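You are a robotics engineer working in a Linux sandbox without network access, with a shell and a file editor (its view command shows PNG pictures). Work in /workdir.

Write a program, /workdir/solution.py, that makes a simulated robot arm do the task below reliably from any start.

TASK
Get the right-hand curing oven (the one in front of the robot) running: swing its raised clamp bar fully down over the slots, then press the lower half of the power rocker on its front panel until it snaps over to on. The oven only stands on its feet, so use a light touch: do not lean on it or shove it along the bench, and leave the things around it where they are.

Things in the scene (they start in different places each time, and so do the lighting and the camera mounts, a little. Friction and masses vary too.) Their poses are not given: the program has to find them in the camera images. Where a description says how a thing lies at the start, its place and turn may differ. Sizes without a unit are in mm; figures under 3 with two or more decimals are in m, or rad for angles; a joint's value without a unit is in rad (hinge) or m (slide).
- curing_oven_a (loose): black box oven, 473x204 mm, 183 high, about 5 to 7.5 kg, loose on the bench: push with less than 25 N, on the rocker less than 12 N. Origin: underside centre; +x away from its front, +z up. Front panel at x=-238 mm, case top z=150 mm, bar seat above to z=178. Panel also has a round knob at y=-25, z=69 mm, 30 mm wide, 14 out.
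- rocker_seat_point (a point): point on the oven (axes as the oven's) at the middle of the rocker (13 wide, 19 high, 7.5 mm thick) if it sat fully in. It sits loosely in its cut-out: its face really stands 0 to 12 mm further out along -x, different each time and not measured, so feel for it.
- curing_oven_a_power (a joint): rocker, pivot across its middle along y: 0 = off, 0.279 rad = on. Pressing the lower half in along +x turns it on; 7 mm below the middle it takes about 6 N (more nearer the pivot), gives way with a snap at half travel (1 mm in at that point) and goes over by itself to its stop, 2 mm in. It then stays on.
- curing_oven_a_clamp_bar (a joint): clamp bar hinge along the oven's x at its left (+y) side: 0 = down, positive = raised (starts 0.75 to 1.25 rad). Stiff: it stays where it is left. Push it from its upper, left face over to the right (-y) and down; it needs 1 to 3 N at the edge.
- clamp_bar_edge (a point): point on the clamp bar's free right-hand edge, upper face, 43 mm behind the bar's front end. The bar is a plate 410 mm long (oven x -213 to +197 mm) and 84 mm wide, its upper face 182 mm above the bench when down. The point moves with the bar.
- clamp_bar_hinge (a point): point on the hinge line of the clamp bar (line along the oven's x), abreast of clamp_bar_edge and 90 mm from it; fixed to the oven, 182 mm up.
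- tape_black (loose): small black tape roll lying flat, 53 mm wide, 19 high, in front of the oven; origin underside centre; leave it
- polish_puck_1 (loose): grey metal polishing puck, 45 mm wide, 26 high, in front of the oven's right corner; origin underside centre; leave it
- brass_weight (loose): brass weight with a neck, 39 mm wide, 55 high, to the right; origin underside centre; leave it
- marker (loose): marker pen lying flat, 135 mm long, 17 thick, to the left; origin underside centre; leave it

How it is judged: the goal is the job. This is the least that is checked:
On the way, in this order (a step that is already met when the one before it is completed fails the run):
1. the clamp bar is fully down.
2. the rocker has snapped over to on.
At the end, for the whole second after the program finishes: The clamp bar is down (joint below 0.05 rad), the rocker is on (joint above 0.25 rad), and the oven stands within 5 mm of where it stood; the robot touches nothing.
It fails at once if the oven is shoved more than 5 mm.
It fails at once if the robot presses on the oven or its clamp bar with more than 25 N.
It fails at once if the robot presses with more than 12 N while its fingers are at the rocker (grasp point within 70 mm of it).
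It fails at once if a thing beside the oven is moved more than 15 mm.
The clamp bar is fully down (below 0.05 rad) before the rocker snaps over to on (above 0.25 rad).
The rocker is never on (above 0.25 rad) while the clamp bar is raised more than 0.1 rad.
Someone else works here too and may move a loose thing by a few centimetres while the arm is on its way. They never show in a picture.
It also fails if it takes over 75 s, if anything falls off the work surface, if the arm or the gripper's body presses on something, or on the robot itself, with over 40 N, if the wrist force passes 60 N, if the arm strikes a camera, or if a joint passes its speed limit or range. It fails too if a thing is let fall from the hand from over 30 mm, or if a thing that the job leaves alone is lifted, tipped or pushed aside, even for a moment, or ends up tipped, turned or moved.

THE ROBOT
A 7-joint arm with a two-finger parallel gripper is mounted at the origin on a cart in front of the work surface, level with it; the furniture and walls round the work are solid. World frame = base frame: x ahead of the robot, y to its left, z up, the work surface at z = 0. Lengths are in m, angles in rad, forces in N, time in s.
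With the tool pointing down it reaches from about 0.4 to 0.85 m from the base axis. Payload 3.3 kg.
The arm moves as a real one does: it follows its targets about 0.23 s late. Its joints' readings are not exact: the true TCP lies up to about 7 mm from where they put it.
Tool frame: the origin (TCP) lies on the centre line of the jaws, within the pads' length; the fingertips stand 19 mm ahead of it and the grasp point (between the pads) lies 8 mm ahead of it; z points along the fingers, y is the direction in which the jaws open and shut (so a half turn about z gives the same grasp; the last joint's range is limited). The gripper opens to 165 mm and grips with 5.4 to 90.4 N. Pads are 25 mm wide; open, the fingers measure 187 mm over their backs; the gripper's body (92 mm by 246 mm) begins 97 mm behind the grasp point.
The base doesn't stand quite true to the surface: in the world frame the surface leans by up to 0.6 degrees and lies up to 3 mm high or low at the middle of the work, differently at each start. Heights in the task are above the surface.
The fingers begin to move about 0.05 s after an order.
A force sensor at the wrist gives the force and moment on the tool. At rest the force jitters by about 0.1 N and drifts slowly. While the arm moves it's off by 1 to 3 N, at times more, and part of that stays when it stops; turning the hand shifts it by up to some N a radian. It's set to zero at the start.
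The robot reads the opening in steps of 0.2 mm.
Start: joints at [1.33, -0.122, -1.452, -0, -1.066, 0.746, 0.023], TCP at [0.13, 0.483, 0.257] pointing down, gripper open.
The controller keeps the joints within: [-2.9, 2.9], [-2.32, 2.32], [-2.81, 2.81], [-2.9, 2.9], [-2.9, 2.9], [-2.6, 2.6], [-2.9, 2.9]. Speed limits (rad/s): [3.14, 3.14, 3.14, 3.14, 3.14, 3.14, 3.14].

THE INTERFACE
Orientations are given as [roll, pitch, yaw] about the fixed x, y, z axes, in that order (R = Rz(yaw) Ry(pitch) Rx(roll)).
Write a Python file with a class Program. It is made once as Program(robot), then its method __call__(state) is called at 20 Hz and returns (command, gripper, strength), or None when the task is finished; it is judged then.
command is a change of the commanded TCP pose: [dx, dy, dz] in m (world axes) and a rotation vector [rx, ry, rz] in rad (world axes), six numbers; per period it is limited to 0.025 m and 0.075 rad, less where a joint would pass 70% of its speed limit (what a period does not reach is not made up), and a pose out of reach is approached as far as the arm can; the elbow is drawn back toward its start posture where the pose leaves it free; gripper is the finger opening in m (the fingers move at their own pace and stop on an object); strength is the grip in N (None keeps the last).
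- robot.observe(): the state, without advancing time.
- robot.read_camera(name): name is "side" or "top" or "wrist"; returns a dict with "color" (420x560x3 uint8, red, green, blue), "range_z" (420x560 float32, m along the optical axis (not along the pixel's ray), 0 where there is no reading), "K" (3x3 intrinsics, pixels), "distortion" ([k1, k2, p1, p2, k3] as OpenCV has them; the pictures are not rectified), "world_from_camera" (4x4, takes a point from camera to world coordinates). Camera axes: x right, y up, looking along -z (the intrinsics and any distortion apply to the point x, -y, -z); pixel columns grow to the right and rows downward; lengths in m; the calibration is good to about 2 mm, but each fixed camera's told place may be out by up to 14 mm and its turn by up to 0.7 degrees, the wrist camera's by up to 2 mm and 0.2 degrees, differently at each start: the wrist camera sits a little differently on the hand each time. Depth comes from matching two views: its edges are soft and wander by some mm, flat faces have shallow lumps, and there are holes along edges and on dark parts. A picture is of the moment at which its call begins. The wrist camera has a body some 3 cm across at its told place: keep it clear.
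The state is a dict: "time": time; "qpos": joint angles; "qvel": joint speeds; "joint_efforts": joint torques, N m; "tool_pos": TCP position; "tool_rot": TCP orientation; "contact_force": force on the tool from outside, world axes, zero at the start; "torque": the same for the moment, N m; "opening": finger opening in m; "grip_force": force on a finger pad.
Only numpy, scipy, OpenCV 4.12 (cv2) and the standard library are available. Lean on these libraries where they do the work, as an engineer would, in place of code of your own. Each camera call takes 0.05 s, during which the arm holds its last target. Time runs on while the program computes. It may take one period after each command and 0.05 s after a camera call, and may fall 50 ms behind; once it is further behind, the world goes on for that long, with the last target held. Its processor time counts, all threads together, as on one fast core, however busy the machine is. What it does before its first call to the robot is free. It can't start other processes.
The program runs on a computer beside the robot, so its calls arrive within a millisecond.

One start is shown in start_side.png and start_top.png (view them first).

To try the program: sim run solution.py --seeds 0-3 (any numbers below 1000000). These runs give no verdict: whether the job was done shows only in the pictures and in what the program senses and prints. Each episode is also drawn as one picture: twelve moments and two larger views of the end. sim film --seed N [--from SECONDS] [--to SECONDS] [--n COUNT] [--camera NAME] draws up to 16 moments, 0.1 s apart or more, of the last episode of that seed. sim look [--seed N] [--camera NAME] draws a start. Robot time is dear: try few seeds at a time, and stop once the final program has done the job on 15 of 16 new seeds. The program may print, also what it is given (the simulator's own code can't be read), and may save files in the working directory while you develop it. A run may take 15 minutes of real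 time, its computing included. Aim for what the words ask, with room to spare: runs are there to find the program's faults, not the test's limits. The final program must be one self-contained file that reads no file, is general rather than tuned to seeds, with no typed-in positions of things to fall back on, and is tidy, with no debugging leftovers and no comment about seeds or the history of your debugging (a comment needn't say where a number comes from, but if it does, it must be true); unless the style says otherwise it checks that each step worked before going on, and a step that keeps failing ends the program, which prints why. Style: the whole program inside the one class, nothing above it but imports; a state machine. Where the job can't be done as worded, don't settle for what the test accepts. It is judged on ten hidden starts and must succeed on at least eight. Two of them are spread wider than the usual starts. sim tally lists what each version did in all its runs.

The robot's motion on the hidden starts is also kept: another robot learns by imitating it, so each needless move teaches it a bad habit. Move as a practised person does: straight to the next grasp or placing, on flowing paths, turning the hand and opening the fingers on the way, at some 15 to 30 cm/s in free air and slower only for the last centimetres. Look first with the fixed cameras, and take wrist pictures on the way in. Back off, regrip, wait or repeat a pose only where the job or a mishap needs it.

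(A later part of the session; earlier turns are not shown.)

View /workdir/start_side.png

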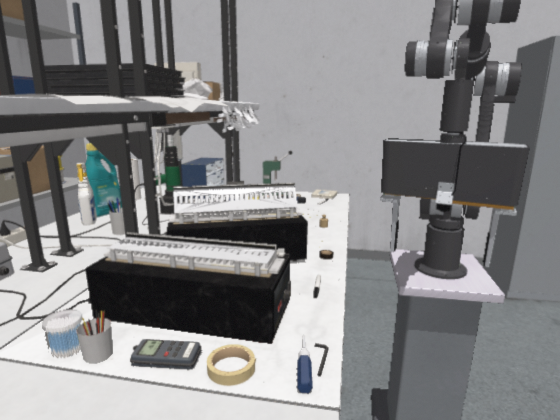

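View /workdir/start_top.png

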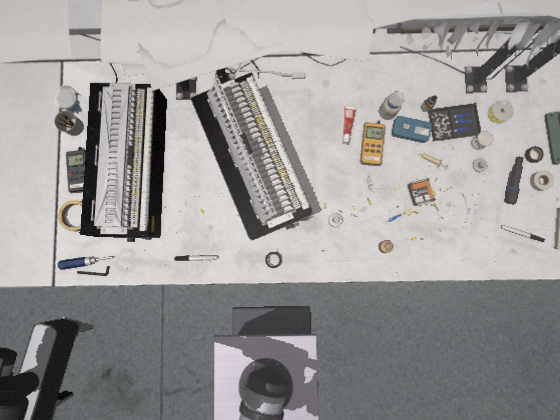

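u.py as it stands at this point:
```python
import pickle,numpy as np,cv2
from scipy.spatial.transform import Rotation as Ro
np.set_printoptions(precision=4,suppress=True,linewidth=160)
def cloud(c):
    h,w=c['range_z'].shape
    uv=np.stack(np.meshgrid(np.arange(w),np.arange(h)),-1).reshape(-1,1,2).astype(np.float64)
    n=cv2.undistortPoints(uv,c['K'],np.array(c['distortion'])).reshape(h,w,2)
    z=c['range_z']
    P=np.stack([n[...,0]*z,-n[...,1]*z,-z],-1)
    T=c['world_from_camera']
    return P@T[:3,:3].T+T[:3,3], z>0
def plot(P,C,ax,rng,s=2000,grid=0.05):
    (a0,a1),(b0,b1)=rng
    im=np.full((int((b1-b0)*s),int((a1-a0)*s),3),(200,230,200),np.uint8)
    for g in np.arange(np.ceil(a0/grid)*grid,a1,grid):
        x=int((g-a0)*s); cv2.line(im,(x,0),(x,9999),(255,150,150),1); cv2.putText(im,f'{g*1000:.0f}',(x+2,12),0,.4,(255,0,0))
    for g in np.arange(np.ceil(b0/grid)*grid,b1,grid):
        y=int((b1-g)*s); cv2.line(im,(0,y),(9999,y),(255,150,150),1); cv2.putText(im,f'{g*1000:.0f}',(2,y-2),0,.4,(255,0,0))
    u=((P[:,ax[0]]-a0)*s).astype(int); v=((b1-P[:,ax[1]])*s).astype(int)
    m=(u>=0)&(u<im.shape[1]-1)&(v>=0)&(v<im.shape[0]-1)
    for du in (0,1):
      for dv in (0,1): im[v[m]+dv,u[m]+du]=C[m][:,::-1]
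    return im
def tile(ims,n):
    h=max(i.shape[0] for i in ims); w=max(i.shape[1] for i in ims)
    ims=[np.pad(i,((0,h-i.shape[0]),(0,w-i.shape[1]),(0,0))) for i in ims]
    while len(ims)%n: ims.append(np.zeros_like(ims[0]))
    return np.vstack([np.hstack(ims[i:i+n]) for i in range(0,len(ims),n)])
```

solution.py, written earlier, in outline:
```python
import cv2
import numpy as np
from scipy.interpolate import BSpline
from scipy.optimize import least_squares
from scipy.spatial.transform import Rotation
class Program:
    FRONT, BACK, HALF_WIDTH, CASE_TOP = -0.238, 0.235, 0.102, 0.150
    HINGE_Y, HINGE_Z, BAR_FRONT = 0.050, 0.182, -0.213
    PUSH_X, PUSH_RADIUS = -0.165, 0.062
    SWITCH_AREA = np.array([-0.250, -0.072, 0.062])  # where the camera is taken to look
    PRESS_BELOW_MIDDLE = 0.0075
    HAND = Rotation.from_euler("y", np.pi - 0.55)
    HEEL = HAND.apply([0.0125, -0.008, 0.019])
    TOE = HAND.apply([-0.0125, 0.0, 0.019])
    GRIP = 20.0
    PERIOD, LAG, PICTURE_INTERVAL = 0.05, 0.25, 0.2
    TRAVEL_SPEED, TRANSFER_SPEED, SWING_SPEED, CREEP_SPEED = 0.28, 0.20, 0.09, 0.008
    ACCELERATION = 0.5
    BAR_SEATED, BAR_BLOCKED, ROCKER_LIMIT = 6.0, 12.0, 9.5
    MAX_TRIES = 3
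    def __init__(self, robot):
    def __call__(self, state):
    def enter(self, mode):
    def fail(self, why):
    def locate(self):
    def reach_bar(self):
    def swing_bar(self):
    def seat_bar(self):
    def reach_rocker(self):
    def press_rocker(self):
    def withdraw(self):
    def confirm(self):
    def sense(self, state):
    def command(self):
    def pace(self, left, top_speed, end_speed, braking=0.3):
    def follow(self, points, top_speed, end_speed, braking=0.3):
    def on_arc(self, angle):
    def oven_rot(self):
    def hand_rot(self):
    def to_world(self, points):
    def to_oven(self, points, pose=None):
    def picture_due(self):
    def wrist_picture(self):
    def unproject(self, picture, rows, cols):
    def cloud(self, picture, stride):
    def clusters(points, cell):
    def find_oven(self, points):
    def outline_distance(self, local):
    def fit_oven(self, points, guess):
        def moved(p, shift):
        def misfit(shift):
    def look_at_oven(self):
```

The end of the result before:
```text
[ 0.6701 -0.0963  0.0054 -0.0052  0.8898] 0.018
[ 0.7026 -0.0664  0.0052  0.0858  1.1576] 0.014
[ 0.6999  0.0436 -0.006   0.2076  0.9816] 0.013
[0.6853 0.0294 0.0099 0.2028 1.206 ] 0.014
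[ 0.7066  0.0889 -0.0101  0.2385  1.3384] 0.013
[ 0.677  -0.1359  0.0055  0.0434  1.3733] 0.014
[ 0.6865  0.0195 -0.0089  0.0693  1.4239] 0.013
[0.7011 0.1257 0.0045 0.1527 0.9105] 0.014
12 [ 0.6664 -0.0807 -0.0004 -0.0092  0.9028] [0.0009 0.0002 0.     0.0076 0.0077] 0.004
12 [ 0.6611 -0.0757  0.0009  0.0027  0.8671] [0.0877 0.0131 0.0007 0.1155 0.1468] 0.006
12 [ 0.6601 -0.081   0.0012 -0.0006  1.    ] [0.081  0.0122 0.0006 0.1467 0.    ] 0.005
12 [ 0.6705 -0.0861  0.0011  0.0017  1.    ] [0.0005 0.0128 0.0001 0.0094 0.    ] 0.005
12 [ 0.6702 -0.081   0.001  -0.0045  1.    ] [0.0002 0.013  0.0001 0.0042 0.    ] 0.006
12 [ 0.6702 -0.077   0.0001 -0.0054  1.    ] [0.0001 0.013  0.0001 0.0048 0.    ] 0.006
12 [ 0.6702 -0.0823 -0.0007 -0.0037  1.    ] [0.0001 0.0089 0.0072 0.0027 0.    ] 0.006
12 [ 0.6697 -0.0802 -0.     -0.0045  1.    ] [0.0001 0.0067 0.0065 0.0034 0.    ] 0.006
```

```bash
cd /workdir; cat > mk.sh <<'E'
cat solution.py devtail.py > dev.py
sim run dev.py --seeds $1 | tee last.txt
E
cat > an.py <<'E'
from u import *
import re,sys
from solution import Program as P
def runs(f='last.txt'):
    t=open(f).read()
    return [(int(s),*pickle.load(open(f'data/r{k}.pkl','rb'))) for s,k in re.findall(r'seed (\d+): ran.*?LOG (\d+)',t,re.S)]
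def loc(l,p):
    o=l['oven'];return Ro.from_euler('z',-o[3]).apply(p-o[:3])
def show(log,modes=None,every=1):
    for l in log[::every]:
        if modes and l['mode'] not in modes: continue
        st=l['st'];R=Ro.from_euler('xyz',st['tool_rot'])
        toe=loc(l,st['tool_pos']+R.apply([-.0125,0,.019]))
        print(f"{st['time']:.2f} {l['mode'][:9]:9s}",(toe*1000).round(1),((loc(l,l['goal'])+P.TOE)*1000).round(1),Ro.from_euler('z',-l['oven'][3]).apply(st['contact_force']).round(1),(l['bias'][:3]*1000).round(1),*( [l['seen'],l['rocker'],round(l['cpu'],3)] if l['pic'] else []))
if __name__=='__main__':
    for s,log,pics in runs():
        if len(sys.argv)>1 and s!=int(sys.argv[1]): continue
        print('SEED',s);show(log,sys.argv[2:])
E
sh mk.sh 3; python3 an.py
```

```text
seed 3: ran (11.95 s)
  peaks (forces smoothed over 0.04 s; joint_speed as a share of its limit): {'wrist_N': 11.47, 'joint_speed': 0.35}
  printed:
    0.00 reach_bar; 2.95 swing_bar; 4.00 seat_bar; 4.85 reach_rocker; 7.70 press_rocker; 9.40 withdraw; 10.30 confirm; 10.60 end; 
    LOG 221313365
seed 3 drawn, picture: /workdir/pics/film_11_3.png
1 run
SEED 3
0.00 reach_bar [-540.4  588.7  231.8] [-523.   576.6  241.1] [0. 0. 0.] [0. 0. 0.] [ 0.6701 -0.0963  0.0054 -0.0052  0.8898] None 0.023
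0.10 reach_bar [-540.4  588.7  231.8] [-522.2  575.6  241.2] [-0.1 -0.  -0. ] [-0. -0.  0.]
0.15 reach_bar [-540.4  588.7  231.8] [-520.6  573.7  241.4] [-0. -0. -0.] [-0.  0.  0.]
0.20 reach_bar [-540.4  588.7  231.8] [-518.2  570.8  241.6] [ 0.  -0.1  0.1] [-0.  0.  0.]
0.25 reach_bar [-540.4  588.7  231.8] [-515.1  566.9  242. ] [-0.4  0.4 -0.5] [-0.  0.  0.]
0.30 reach_bar [-540.2  588.6  232.3] [-511.1  562.   242.4] [-0.5  0.6 -1.1] [ 0. -0.  0.]
0.35 reach_bar [-539.7  588.1  233.3] [-506.4  556.2  242.9] [-0.5  0.8 -0.3] [0.  0.  0.1]
0.40 reach_bar [-539.   586.3  234. ] [-500.9  549.4  243.5] [-4.3  2.  -0.1] [0.  0.  0.1]
0.45 reach_bar [-536.2  583.   234.4] [-494.6  541.6  244.2] [-0.6  0.1 -0.4] [-0.   0.   0.1]
0.50 reach_bar [-532.7  578.8  234.7] [-487.6  532.9  244.9] [-1.6 -0.7  0.4] [-0.   0.   0.2]
0.55 reach_bar [-528.3  573.8  235. ] [-479.8  523.1  245.7] [-0.5  1.3  1. ] [-0.  -0.   0.2]
0.60 reach_bar [-523.2  568.   235.4] [-471.2  512.4  246.6] [-1.  2.  1.] [ 0.  -0.   0.3]
0.65 reach_bar [-517.3  561.2  235.9] [-462.4  501.5  247.5] [0.1 1.2 0.5] [ 0.  -0.   0.3]
0.70 reach_bar [-510.7  553.5  236.6] [-453.7  490.6  248.4] [-0.   1.7  0.2] [ 0.1 -0.   0.4]
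0.75 reach_bar [-503.4  545.   237.3] [-445.   479.7  249.2] [-0.4  0.6  0.7] [ 0.1 -0.   0.4]
0.80 reach_bar [-495.5  535.8  238.2] [-436.3  468.7  250.1] [-0.9  1.5 -2.4] [ 0.1 -0.   0.4]
0.85 reach_bar [-487.2  526.1  239.2] [-427.6  457.8  251. ] [ 0.2  4.4 -1.2] [ 0.1 -0.   0.4]
0.90 reach_bar [-478.6  515.9  240.2] [-418.9  446.8  251.8] [ 0.6  2.5 -1.3] [ 0.1 -0.   0.4]
0.95 reach_bar [-469.7  505.4  241.2] [-410.3  435.8  252.6] [ 0.2  0.7 -0.7] [0.1 0.  0.5]
1.00 reach_bar [-460.7  494.2  242.1] [-401.6  424.8  253.4] [-0.2  1.6 -0.7] [0.1 0.1 0.5]
1.05 reach_bar [-451.7  482.2  243.1] [-393.   413.8  254.2] [-1.   0.2 -2.3] [0.1 0.1 0.5]
1.10 reach_bar [-442.   470.9  244. ] [-384.4  402.8  255. ] [ 2.8 -0.3 -1.7] [0.1 0.1 0.5]
1.15 reach_bar [-432.9  460.1  245. ] [-375.8  391.7  255.7] [-0.6  0.9 -0.5] [0.1 0.2 0.6]
1.20 reach_bar [-423.8  449.1  246. ] [-367.2  380.7  256.5] [ 0.1 -0.2 -0.9] [0.1 0.2 0.6]
1.25 reach_bar [-414.7  438.   247. ] [-358.7  369.6  257.2] [-0.3 -0.8  1.4] [0.  0.2 0.6]
1.30 reach_bar [-405.5  426.8  248. ] [-350.1  358.5  257.9] [-0.  -1.2 -0.1] [0.  0.3 0.7]
1.35 reach_bar [-396.3  415.6  248.9] [-341.6  347.4  258.6] [-0.5 -1.2  2.6] [0.  0.3 0.7]
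1.40 reach_bar [-387.1  404.3  249.9] [-333.1  336.3  259.2] [ 0.4 -0.9 -0.4] [-0.   0.3  0.7]
1.45 reach_bar [-377.9  393.   250.9] [-324.7  325.1  259.8] [ 2.7 -1.   0.7] [-0.   0.3  0.7]
1.50 reach_bar [-368.7  381.6  251.8] [-316.2  314.   260.5] [-1.1  0.3 -2.4] [-0.   0.3  0.7]
1.55 reach_bar [-359.5  370.1  252.8] [-307.8  302.8  261. ] [ 0.9 -3.  -0.6] [-0.   0.3  0.7]
1.60 reach_bar [-350.3  358.6  253.7] [-299.4  291.6  261.6] [-1.  -1.5  3.4] [-0.   0.3  0.7]
1.65 reach_bar [-341.1  347.   254.7] [-291.1  280.3  262.1] [-1.7 -0.4  1.4] [-0.   0.3  0.8]
1.70 reach_bar [-332.   335.4  255.6] [-282.8  269.1  262.6] [1.5 0.  2.7] [-0.   0.3  0.8]
1.75 reach_bar [-323.   323.6  256.5] [-274.5  257.8  263.1] [ 1.4 -1.7  1.7] [-0.   0.3  0.8] [ 0.6694 -0.0805 -0.0026 -0.0029  0.8898] None 0.015
1.85 reach_bar [-305.2  292.4  262.1] [-261.7  238.3  264.9] [ 0.2 -4.6  0.5] [-0.   0.3  0.8]
1.90 reach_bar [-298.1  278.6  264.6] [-249.2  220.2  265.9] [ 0.3 -2.  -2.3] [-0.   0.3  0.8]
1.95 reach_bar [-291.1  267.9  265.6] [-241.   208.5  266.2] [ 0.5 -3.4  0.5] [-0.   0.3  0.8] [ 0.669  -0.0801 -0.002  -0.004   0.8898] None 0.012
2.05 reach_bar [-274.5  247.   266.1] [-228.8  191.   266.5] [-1.8 -0.1  0.1] [-0.   0.3  0.7]
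2.10 reach_bar [-266.3  235.6  266. ] [-216.7  173.6  266.5] [-1.9 -0.5  1. ] [-0.1  0.3  0.7]
2.15 reach_bar [-258.4  224.9  265.9] [-208.8  161.9  266.3] [-1.8 -0.4  1.2] [-0.4  0.5  0.7] [ 0.669  -0.0801 -0.0016 -0.0049  0.9385] None 0.011
2.25 reach_bar [-241.6  204.2  265.7] [-197.2  145.9  265.6] [ 2.1 -0.3  1.1] [-0.4  0.4  0.7]
2.30 reach_bar [-233.8  192.7  265.6] [-186.5  130.   264.9] [ 2.4 -1.6 -0.3] [-0.4  0.4  0.7]
2.35 reach_bar [-226.4  182.6  265.6] [-179.8  119.6  264.4] [-0.6  4.  -0.5] [-0.4  0.4  0.7] [ 0.6692 -0.0803 -0.0009 -0.004   0.8999] None 0.01
2.45 reach_bar [-209.9  160.   265. ] [-171.1  104.   263.8] [-0.2 -1.1  1.9] [-0.4  0.3  0.7]
2.50 reach_bar [-203.1  147.8  263.3] [-163.6   90.1  262.8] [ 0.8 -6.7 -0.3] [-0.4  0.3  0.7]
2.55 reach_bar [-197.3  138.3  261.7] [-159.1   81.4  262. ] [-1.9 -1.4  0.2] [-0.7  0.6  0.6] [ 0.6666 -0.0802  0.0004 -0.0042  0.8891] None 0.011
2.65 reach_bar [-182.6  118.1  259.7] [-153.6   69.4  260.6] [ 2.7  1.7 -2.4] [-0.7  0.6  0.6]
2.70 reach_bar [-176.3  106.2  259. ] [-149.3   58.9  258.9] [ 1.8 -4.1 -1.5] [-0.7  0.6  0.6]
2.75 reach_bar [-171.2   97.8  258.4] [-147.    52.4  257.7] [ 1.1 -0.4  0.3] [-1.   0.8  0.6] [ 0.6666 -0.0802  0.0012 -0.0042  0.8846] None 0.009
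2.85 reach_bar [-162.    79.6  256.8] [-144.8   44.2  255.7] [ 2.  -0.3  0.1] [-1.2  0.7  0.5]
2.90 reach_bar [-158.7   71.2  255.9] [-143.8   37.4  253.6] [-1.  -0.6 -1.6] [-1.3  0.8  0.4]
2.95 swing_bar [-155.8   64.2  255.2] [-143.7   34.7  252.5] [-0.6 -1.1 -0.6] [-1.5  1.   0.3] [ 0.6666 -0.0802  0.0012 -0.0042  0.9002] None 0.011
3.05 swing_bar [-151.1   50.5  253.4] [-143.7   28.6  249.7] [-0.1 -2.6 -0.2] [-1.5  1.   0.3]
3.10 swing_bar [-149.6   44.9  252.4] [-143.7   22.9  246.1] [-1.8 -1.4 -0.6] [-1.5  1.   0.3]
3.15 swing_bar [-148.5   40.3  251.5] [-143.7   19.2  243.5] [-0.6  0.  -0.2] [-1.5  1.   0.3]
3.20 swing_bar [-147.5   35.7  250.8] [-143.7   15.8  240.5] [-0.4 -0.8 -0.5] [-1.5  1.   0.3]
3.25 swing_bar [-146.4   30.9  250.6] [-143.7   12.6  237.3] [ 0.5 -1.1  0. ] [-1.5  1.   0.3]
3.30 swing_bar [-145.4   26.1  249.6] [-143.7    9.7  233.9] [ 0.8 -1.2  0.5] [-1.5  1.   0.3]
3.35 swing_bar [-145.1   21.8  247.6] [-143.7    7.   230.3] [-0.2 -1.4 -0.2] [-1.5  1.   0.3]
3.40 swing_bar [-145.    17.9  245. ] [-143.7    4.6  226.5] [-0.6 -1.  -0.2] [-1.5  1.   0.3]
3.45 swing_bar [-144.8   14.4  242.2] [-143.7    2.4  222.6] [-2.4  1.1  2.2] [-1.5  1.   0.3]
3.50 swing_bar [-144.3   12.   239.5] [-143.7    0.6  218.5] [-3.4 -0.   3.6] [-1.5  1.   0.3]
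3.55 swing_bar [-143.6    9.9  236.4] [-143.7   -1.   214.3] [-3.2  1.5  3.7] [-1.5  1.   0.3]
3.60 swing_bar [-142.8    7.9  233. ] [-143.7   -2.1  210.2] [-3.   0.5  4. ] [-1.5  1.   0.3]
3.65 swing_bar [-142.5    5.4  229.1] [-143.7   -2.9  206.8] [-2.1 -0.5  3.8] [-1.5  1.   0.3]
3.70 swing_bar [-142.3    3.   225. ] [-143.7   -3.4  204. ] [-2.   0.2  3.3] [-1.5  1.   0.3]
3.75 swing_bar [-142.3    0.9  220.7] [-143.7   -3.6  201.8] [-2.9  0.3  3.2] [-1.5  1.   0.3]
3.80 swing_bar [-142.2   -0.9  216.5] [-143.7   -3.8  200.2] [-1.7  1.3  2.2] [-1.5  1.   0.3]
3.85 swing_bar [-142.1   -2.1  212.8] [-143.7   -3.9  199.2] [-2.6 -0.2  2.2] [-1.5  1.   0.3]
3.90 swing_bar [-142.1   -3.   209.4] [-143.7   -3.9  198.6] [-2.   0.4  2.4] [-1.5  1.   0.3]
3.95 swing_bar [-142.    -3.6  206.7] [-143.7   -3.9  198.2] [-2.   0.2  2.2] [-1.5  1.   0.3]
4.00 seat_bar  [-141.8   -4.   204.5] [-143.7   -3.9  198.1] [-1.9 -0.6  2.4] [-1.5  1.   0.3]
4.05 seat_bar  [-141.7   -4.2  202.8] [-143.7   -3.9  197.7] [-2.1 -0.3  2.2] [-1.5  1.   0.3]
4.10 seat_bar  [-141.5   -4.4  201.7] [-143.7   -3.9  197.3] [-2.  -0.1  2.1] [-1.5  1.   0.3]
4.15 seat_bar  [-141.4   -4.5  200.8] [-143.7   -3.9  196.9] [-1.5 -0.   1.6] [-1.5  1.   0.3]
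4.20 seat_bar  [-141.3   -4.6  200. ] [-143.7   -3.9  196.5] [-1.   0.3  1.9] [-1.5  1.   0.3]
4.25 seat_bar  [-141.3   -4.7  199.4] [-143.7   -3.9  196.1] [-1.8  0.4  1.9] [-1.5  1.   0.3]
4.30 seat_bar  [-141.3   -4.8  198.9] [-143.7   -3.9  195.7] [-1.5  0.5  2.1] [-1.5  1.   0.3]
4.35 seat_bar  [-141.2   -4.8  198.4] [-143.7   -3.9  195.3] [-1.9  0.3  1.7] [-1.5  1.   0.3]
4.40 seat_bar  [-141.2   -4.9  197.9] [-143.7   -3.9  194.9] [-1.5  0.6  2.2] [-1.5  1.   0.3]
4.45 seat_bar  [-141.2   -4.9  197.4] [-143.7   -3.9  194.5] [-1.9  0.7  2.3] [-1.5  1.   0.3]
4.50 seat_bar  [-141.2   -5.   196.9] [-143.7   -3.9  194.1] [-1.7  0.9  2. ] [-1.5  1.   0.3]
4.55 seat_bar  [-141.2   -5.   196.5] [-143.7   -3.9  193.7] [-1.5  1.2  2.2] [-1.5  1.   0.3]
4.60 seat_bar  [-141.1   -5.1  196.1] [-143.7   -3.9  193.3] [-1.4  0.9  2.3] [-1.5  1.   0.3]
4.65 seat_bar  [-141.1   -5.1  195.7] [-143.7   -3.9  192.9] [-1.2  1.1  2.4] [-1.5  1.   0.3]
4.70 seat_bar  [-141.1   -5.1  195.4] [-143.7   -3.9  192.5] [-1.6  1.3  3.3] [-1.5  1.   0.3]
4.75 seat_bar  [-141.    -5.2  195.3] [-143.7   -3.9  192.1] [-2.6  1.4  4.6] [-1.5  1.   0.3]
4.80 seat_bar  [-141.    -5.2  195.3] [-143.7   -3.9  191.7] [-3.6  1.6  5.5] [-1.5  1.   0.3]
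4.85 reach_roc [-141.    -5.2  195.2] [-143.7   -3.9  191.3] [-4.5  2.   6.8] [-1.5  1.   0.3]
4.90 reach_roc [-141.    -5.2  195.2] [-143.7   -3.9  192.6] [-5.5  1.9  8.2] [-1.5  1.   0.3]
4.95 reach_roc [-140.9   -5.2  195.1] [-143.9   -4.   195.1] [-6.5  2.1  9.6] [-1.5  1.   0.3]
5.00 reach_roc [-140.9   -5.2  195.1] [-144.5   -4.2  198.8] [-6.5  2.1  9.5] [-1.5  1.   0.3]
5.05 reach_roc [-140.9   -5.2  195.2] [-146.1   -4.6  203.5] [-5.9  2.   8.5] [-1.5  1.   0.3]
5.10 reach_roc [-141.    -5.2  195.2] [-149.2   -5.5  208.9] [-5.1  2.   7.3] [-1.5  1.   0.3]
5.15 reach_roc [-141.1   -5.2  195.4] [-154.3   -7.   214.2] [-1.2  2.2  1.9] [-1.5  1.   0.3]
5.20 reach_roc [-141.7   -5.9  196.4] [-161.3   -9.1  218.8] [ 0.4 -1.1 -1.3] [-1.5  0.9  0.3]
5.25 reach_roc [-143.5   -6.6  198.7] [-170.3  -11.7  222.5] [ 1.  -1.9 -0.7] [-1.4  0.8  0.3]
5.30 reach_roc [-146.    -7.4  202.6] [-179.6  -14.4  224.9] [ 1.5 -0.4 -1.6] [-1.4  0.8  0.3]
5.35 reach_roc [-149.6   -8.5  207.4] [-189.1  -17.3  226.2] [2.1 0.  0.5] [-1.4  0.7  0.3]
5.40 reach_roc [-154.6  -10.   212.3] [-198.6  -20.1  226.7] [1.3 0.4 1.1] [-1.5  0.6  0.2]
5.45 reach_roc [-160.9  -12.   216.7] [-208.2  -23.   226.5] [ 1.5 -0.5  1. ] [-1.4  0.5  0.1]
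5.50 reach_roc [-168.1  -14.5  221.2] [-217.7  -25.9  225.7] [-0.2 -0.5 -0.2] [-1.4  0.4  0.1]
5.55 reach_roc [-175.5  -17.5  225.5] [-227.2  -28.8  224.3] [ 2.3 -1.  -0.2] [-1.4  0.4  0.1]
5.60 reach_roc [-184.1  -21.1  227.8] [-236.6  -31.6  222.5] [0.8 0.4 1.2] [-1.2  0.3  0.1]
5.65 reach_roc [-193.5  -24.6  228.9] [-245.9  -34.5  220.1] [ 0.6 -0.7  2.1] [-1.1  0.2  0.2]
5.70 reach_roc [-202.9  -27.2  229.1] [-255.   -37.4  217.2] [-0.8  1.6  2. ] [-1.1  0.2  0.2]
5.75 reach_roc [-212.5  -30.1  228.6] [-264.   -40.2  213.8] [0.8 0.4 1.4] [-0.9  0.1  0.3]
5.80 reach_roc [-222.   -33.   227.5] [-272.7  -43.1  209.7] [-0.5 -0.6 -0.3] [-0.8 -0.   0.4]
5.85 reach_roc [-231.6  -35.8  225.8] [-281.   -45.8  204.9] [-0.6 -0.7  0.7] [-0.7 -0.1  0.5]
5.90 reach_roc [-241.1  -38.7  223.5] [-288.9  -48.6  199.4] [-2.2  0.4  0.4] [-0.5 -0.2  0.6] [ 0.6703 -0.086   0.0011 -0.0283  0.9002] None 0.014
6.00 reach_roc [-260.9  -44.8  217.2] [-299.9  -52.4  189.8] [-2.8 -0.2 -1.1] [-0.5 -0.2  0.6]
6.05 reach_roc [-269.1  -48.5  214.1] [-309.2  -56.   178.5] [-1.3 -3.   1.1] [-0.5 -0.2  0.6]
6.10 reach_roc [-275.8  -50.4  210.8] [-314.4  -58.2  170.3] [ 0.8 -1.6  1.3] [-0.3 -0.3  0.7] [ 0.6706 -0.079   0.0009  0.001   0.9002] None 0.013
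6.20 reach_roc [-291.5  -53.1  199.8] [-320.6  -61.3  157. ] [-1.7 -1.6 -0.4] [-0.3 -0.5  0.7]
6.25 reach_roc [-298.9  -56.   194.3] [-324.7  -63.8  143.7] [-2.3  0.1  0.6] [-0.2 -0.6  0.8]
6.30 reach_roc [-304.2  -57.9  188.5] [-326.4  -65.2  134.8] [-1.  -0.   1.6] [-0.  -0.7  1.1] [ 0.6702 -0.08    0.0007 -0.0031  0.9002] None 0.014
6.40 reach_roc [-313.7  -61.1  171.5] [-327.7  -67.   122.2] [ 1.   1.8 -2.8] [-0.  -0.7  1.1]
6.45 reach_roc [-318.1  -64.5  163.1] [-327.7  -68.4  110.3] [-0.9 -4.2 -0.8] [-0.  -0.7  1.1]
6.50 reach_roc [-321.   -65.8  155.2] [-324.2  -70.4  102.4] [-1.1 -0.6  1.3] [ 0.1 -0.7  1.5] [ 0.6702 -0.0761  0.0003 -0.0107  0.9002] [-0.2462 -0.0797  0.0607] 0.015
6.60 reach_roc [-324.8  -71.9  137.3] [-318.   -73.    91.9] [-0.  -1.1  1.4] [ 0.1 -0.8  1.5]
6.65 reach_roc [-326.   -74.3  129.1] [-311.6  -74.9   83.2] [-0.4  1.  -1.2] [ 0.1 -0.9  1.7]
6.70 reach_roc [-325.9  -75.6  121.4] [-307.2  -75.7   78.3] [-1.9  1.  -0.6] [ 0.2 -0.9  2. ] [ 0.6702 -0.0753  0.0001 -0.0051  0.9002] [-0.247  -0.0793  0.0608] 0.015
6.80 reach_roc [-320.5  -77.3  106.6] [-300.1  -76.8   72.7] [ 1.  -0.9 -1.3] [ 0.3 -1.   2.1]
6.85 reach_roc [-317.6  -77.2   99.6] [-292.9  -77.6   68.6] [-0.5 -0.3 -1.4] [ 0.3 -1.   2.3]
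6.90 reach_roc [-314.4  -77.1   93.2] [-287.9  -78.1   66.7] [-0.3 -0.3 -1.4] [ 0.2 -1.1  2.6] [ 0.6703 -0.0755 -0.     -0.0064  0.9002] [-0.2466 -0.0794  0.0611] 0.015
7.00 reach_roc [-305.6  -77.9   82.2] [-281.1  -78.6   64.7] [ 1.3 -1.1 -0.6] [ 0.3 -1.1  2.6]
7.05 reach_roc [-301.4  -77.4   77.3] [-275.1  -78.9   63.3] [ 1.7 -0.7 -1.6] [ 0.2 -1.1  2.8]
7.10 reach_roc [-297.2  -77.    73.6] [-271.3  -78.7   62.5] [ 0.8  0.7 -0.7] [ 0.1 -1.1  2.9] [ 0.6703 -0.0763  0.0003 -0.006   0.9002] [-0.2467 -0.0787  0.061 ] 0.015
7.20 reach_roc [-287.8  -77.1   67.3] [-266.5  -78.6   61.8] [ 0.2 -1.6 -0.7] [ 0.1 -1.1  2.9]
7.25 reach_roc [-284.1  -76.1   64.2] [-262.4  -78.6   61.4] [ 0.4 -0.3 -0.7] [ 0.  -1.   2.9]
7.30 reach_roc [-280.6  -75.7   61.8] [-259.8  -78.6   61.3] [-0.1 -0.7 -1. ] [-0.8 -0.7  2.7] [ 0.6703 -0.0764  0.0003 -0.007   0.9002] [-0.2464 -0.0787  0.061 ] 0.016
7.40 reach_roc [-272.9  -76.    59.4] [-256.9  -78.7   61.1] [-0.  -0.4 -1.1] [-0.9 -0.4  2.3]
7.45 reach_roc [-269.4  -76.3   59. ] [-254.7  -78.7   61.1] [-0.  -0.2  0. ] [-1.2 -0.2  2. ]
7.50 reach_roc [-266.1  -76.8   59. ] [-253.5  -78.7   61.1] [ 1.  -0.6 -0. ] [-1.6 -0.1  1.7] [ 0.6702 -0.0759  0.0003 -0.0064  0.9002] [-0.2464 -0.0787  0.061 ] 0.015
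7.60 reach_roc [-260.   -77.9   59.5] [-252.6  -78.7   61.1] [ 0.1 -0.9  0.3] [-1.5 -0.   1.6]
7.65 reach_roc [-257.6  -78.3   59.8] [-251.6  -78.7   61. ] [-0.4 -1.   0.1] [-1.5 -0.   1.5]
7.70 press_roc [-255.6  -78.6   60. ] [-251.4  -78.7   61. ] [-0.  -1.1 -0.2] [-1.6 -0.   1.4] [ 0.6703 -0.0771  0.0003 -0.0086  0.9002] [-0.2464 -0.0787  0.061 ] 0.013
7.80 press_roc [-252.6  -78.6   60.4] [-251.1  -78.7   61. ] [-0.4 -1.7  0.2] [-1.5 -0.   1.4]
7.85 press_roc [-251.5  -78.5   60.6] [-250.7  -78.7   61. ] [-0.2 -1.3  0.2] [-1.3 -0.   1.3]
7.90 press_roc [-250.7  -78.5   60.7] [-250.4  -78.7   61. ] [-0.5 -0.8  0.6] [-1.2 -0.1  1.3]
7.95 press_roc [-250.1  -78.6   60.8] [-250.2  -78.7   61. ] [-0.3 -0.5  0.3] [-1.  -0.1  1.3]
8.00 press_roc [-249.6  -78.7   60.8] [-249.9  -78.7   61. ] [-0.3 -0.6  0.1] [-0.9 -0.2  1.3]
8.05 press_roc [-249.2  -78.7   60.9] [-249.7  -78.7   61. ] [ 0.  -0.8  0.1] [-0.7 -0.2  1.3]
8.10 press_roc [-249.   -78.8   61. ] [-249.4  -78.7   61. ] [ 0.  -0.6 -0. ] [-0.5 -0.2  1.3]
8.15 press_roc [-248.7  -78.9   61. ] [-249.2  -78.7   61. ] [-0.2 -0.7  0. ] [-0.4 -0.3  1.3]
8.20 press_roc [-248.5  -78.9   61.1] [-248.9  -78.7   61. ] [-0.4 -0.8 -0.2] [-0.2 -0.3  1.3]
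8.25 press_roc [-248.3  -79.    61.2] [-248.7  -78.7   61. ] [-0.3 -0.4 -0.2] [-0.1 -0.3  1.3]
8.30 press_roc [-248.1  -79.1   61.2] [-248.4  -78.7   61. ] [-0.4 -0.5  0.3] [ 0.1 -0.4  1.3]
8.35 press_roc [-247.9  -79.2   61.3] [-248.2  -78.7   61. ] [ 0.1 -0.7 -0. ] [ 0.2 -0.5  1.3]
8.40 press_roc [-247.7  -79.3   61.4] [-247.9  -78.7   61. ] [-0.2 -1.   0.1] [ 0.3 -0.5  1.4]
8.45 press_roc [-247.5  -79.4   61.4] [-247.7  -78.7   61. ] [-0.1 -0.7 -0.1] [ 0.5 -0.6  1.4]
8.50 press_roc [-247.4  -79.4   61.4] [-247.4  -78.7   61. ] [-0.1 -0.8  0. ] [ 0.6 -0.7  1.4]
8.55 press_roc [-247.3  -79.2   61.4] [-247.2  -78.7   61. ] [ 0.  -0.8 -0.2] [ 0.7 -0.7  1.4]
8.60 press_roc [-247.3  -79.    61.3] [-246.9  -78.7   61. ] [-0.1 -0.5  0. ] [ 0.7 -0.7  1.5]
8.65 press_roc [-247.3  -78.9   61.2] [-246.7  -78.7   61. ] [-0.1 -0.4  0.1] [ 0.8 -0.7  1.5]
8.70 press_roc [-247.2  -78.7   61.1] [-246.4  -78.7   61. ] [-0.2 -0.5 -0.2] [ 0.8 -0.7  1.5]
8.75 press_roc [-247.1  -78.6   61. ] [-246.2  -78.7   61. ] [-0.1 -0.5 -0.2] [ 0.8 -0.7  1.4]
8.80 press_roc [-246.9  -78.5   61. ] [-245.9  -78.7   61. ] [-0.3 -0.4 -0.1] [ 0.8 -0.7  1.4]
8.85 press_roc [-246.8  -78.5   61. ] [-245.7  -78.7   61. ] [-0.2 -0.6 -0.1] [ 0.8 -0.7  1.4]
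8.90 press_roc [-246.7  -78.4   60.9] [-245.4  -78.7   61. ] [-0.4 -0.8 -0.1] [ 0.8 -0.7  1.4]
8.95 press_roc [-246.6  -78.5   60.9] [-245.2  -78.7   61. ] [-1.1 -0.5  0.6] [ 0.8 -0.6  1.4]
9.00 press_roc [-246.5  -78.5   60.8] [-244.9  -78.7   61. ] [-1.  -0.3  0.8] [ 0.7 -0.6  1.4]
9.05 press_roc [-246.5  -78.5   60.8] [-244.7  -78.7   61. ] [-2.   0.4  1.1] [ 0.7 -0.6  1.3]
9.10 press_roc [-246.4  -78.5   60.7] [-244.5  -78.7   61. ] [-2.5  0.4  1.9] [ 0.7 -0.6  1.3]
9.15 press_roc [-246.4  -78.6   60.7] [-244.3  -78.7   61. ] [-3.5  0.5  2.7] [ 0.7 -0.6  1.3]
9.20 press_roc [-246.3  -78.6   60.6] [-244.2  -78.7   61. ] [-4.5  0.9  3.1] [ 0.7 -0.6  1.3]
9.25 press_roc [-246.1  -78.6   60.6] [-244.   -78.7   61. ] [-4.7  1.1  3.1] [ 0.7 -0.6  1.3]
9.30 press_roc [-245.9  -78.6   60.4] [-243.8  -78.7   61. ] [-4.1  0.4  2.3] [ 0.7 -0.6  1.3]
9.35 press_roc [-245.6  -78.5   60.3] [-243.6  -78.7   61. ] [-3.   0.1  0.7] [ 0.7 -0.6  1.3]
9.40 withdraw  [-245.2  -78.5   60.3] [-243.4  -78.7   61. ] [-1.6 -0.5 -0.5] [ 0.5 -0.6  1.2]
9.45 withdraw  [-244.8  -78.5   60.3] [-244.6  -78.7   61.1] [-0.7 -0.8 -0.3] [ 0.5 -0.6  1.1]
9.50 withdraw  [-244.6  -78.4   60.4] [-247.1  -78.7   61.1] [-1.9 -1.2 -0. ] [ 0.4 -0.6  1.1]
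9.55 withdraw  [-244.5  -78.4   60.4] [-250.9  -78.7   61.2] [-2.6 -1.1  0.1] [ 0.4 -0.6  1.1]
9.60 withdraw  [-244.5  -78.4   60.4] [-255.9  -78.7   61.5] [-2.1 -0.7 -0.4] [ 0.4 -0.5  1.1]
9.65 withdraw  [-244.8  -78.6   60.9] [-262.1  -78.7   62.1] [-1.3 -0.8 -2.6] [ 0.4 -0.5  1.1]
9.70 withdraw  [-245.2  -78.5   62.2] [-268.9  -78.7   63. ] [-0.8 -1.4 -1.7] [ 0.4 -0.5  1.1]
9.75 withdraw  [-246.5  -78.9   63.8] [-274.8  -78.7   64. ] [ 2.  -0.5  0.9] [ 0.4 -0.6  1.2]
9.80 withdraw  [-249.8  -79.4   64.8] [-279.9  -78.7   65.2] [ 0.6 -0.4  1. ] [ 0.4 -0.6  1.3]
9.85 withdraw  [-254.8  -79.3   64.9] [-284.4  -78.7   66.3] [ 0.8 -1.6  0.5] [ 0.5 -0.6  1.4]
9.90 withdraw  [-260.2  -79.4   65.2] [-288.1  -78.7   67.4] [ 0.3 -1.1  0.6] [ 0.5 -0.6  1.5]
9.95 withdraw  [-265.5  -79.6   65.9] [-291.2  -78.7   68.4] [ 0.  -1.   0.1] [ 0.6 -0.6  1.5]
10.00 withdraw  [-270.6  -79.8   66.7] [-293.6  -78.7   69.3] [-0.3 -0.8 -1.1] [ 0.7 -0.7  1.6]
10.05 withdraw  [-275.4  -80.1   67.6] [-295.5  -78.7   69.9] [ 0.1  0.4 -0.7] [ 1.4 -0.9  1.9]
10.10 withdraw  [-279.9  -80.6   68.5] [-296.7  -78.7   70.4] [ 0.   0.1 -0.1] [ 1.9 -1.1  2.1]
10.15 withdraw  [-284.   -81.3   69.4] [-297.5  -78.7   70.7] [-0.4 -0.3 -0.4] [ 2.3 -1.5  2.3]
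10.20 withdraw  [-287.5  -81.5   70. ] [-297.9  -78.7   70.9] [-0.6 -0.6  0.7] [ 2.6 -1.7  2.4]
10.25 withdraw  [-290.5  -80.7   70.3] [-298.3  -78.7   71. ] [ 0.1 -1.1  0.1] [ 2.8 -1.9  2.4]
10.30 confirm   [-293.2  -80.    70.3] [-298.4  -78.7   71. ] [-0.7 -1.4  0.7] [ 2.9 -1.9  2.4]
10.35 confirm   [-295.2  -79.4   70.2] [-298.4  -78.7   71. ] [-0.7 -0.6 -0.2] [ 3.  -1.9  2.3]
10.40 confirm   [-296.8  -78.8   70.2] [-298.4  -78.7   71. ] [-0.3 -0.2 -0.5] [ 3.  -1.9  2.3]
10.45 confirm   [-298.   -78.4   70.1] [-298.4  -78.7   71. ] [-0.8 -0.7 -0.3] [ 2.9 -1.8  2.2]
10.50 confirm   [-298.8  -78.    70.1] [-298.4  -78.7   71. ] [-0.8 -0.6  0.5] [ 2.8 -1.7  2.1]
10.55 confirm   [-299.4  -77.8   70.1] [-298.4  -78.7   71. ] [-0.2 -0.4  0.2] [ 2.7 -1.6  2. ]
10.60 end       [-299.8  -77.5   70.1] [-298.4  -78.7   71. ] [-0.  -0.7  0.1] [ 2.5 -1.5  1.9] [ 0.6703 -0.0767  0.0003 -0.0055  0.9002] [-0.2471 -0.078   0.0607] 0.015
```

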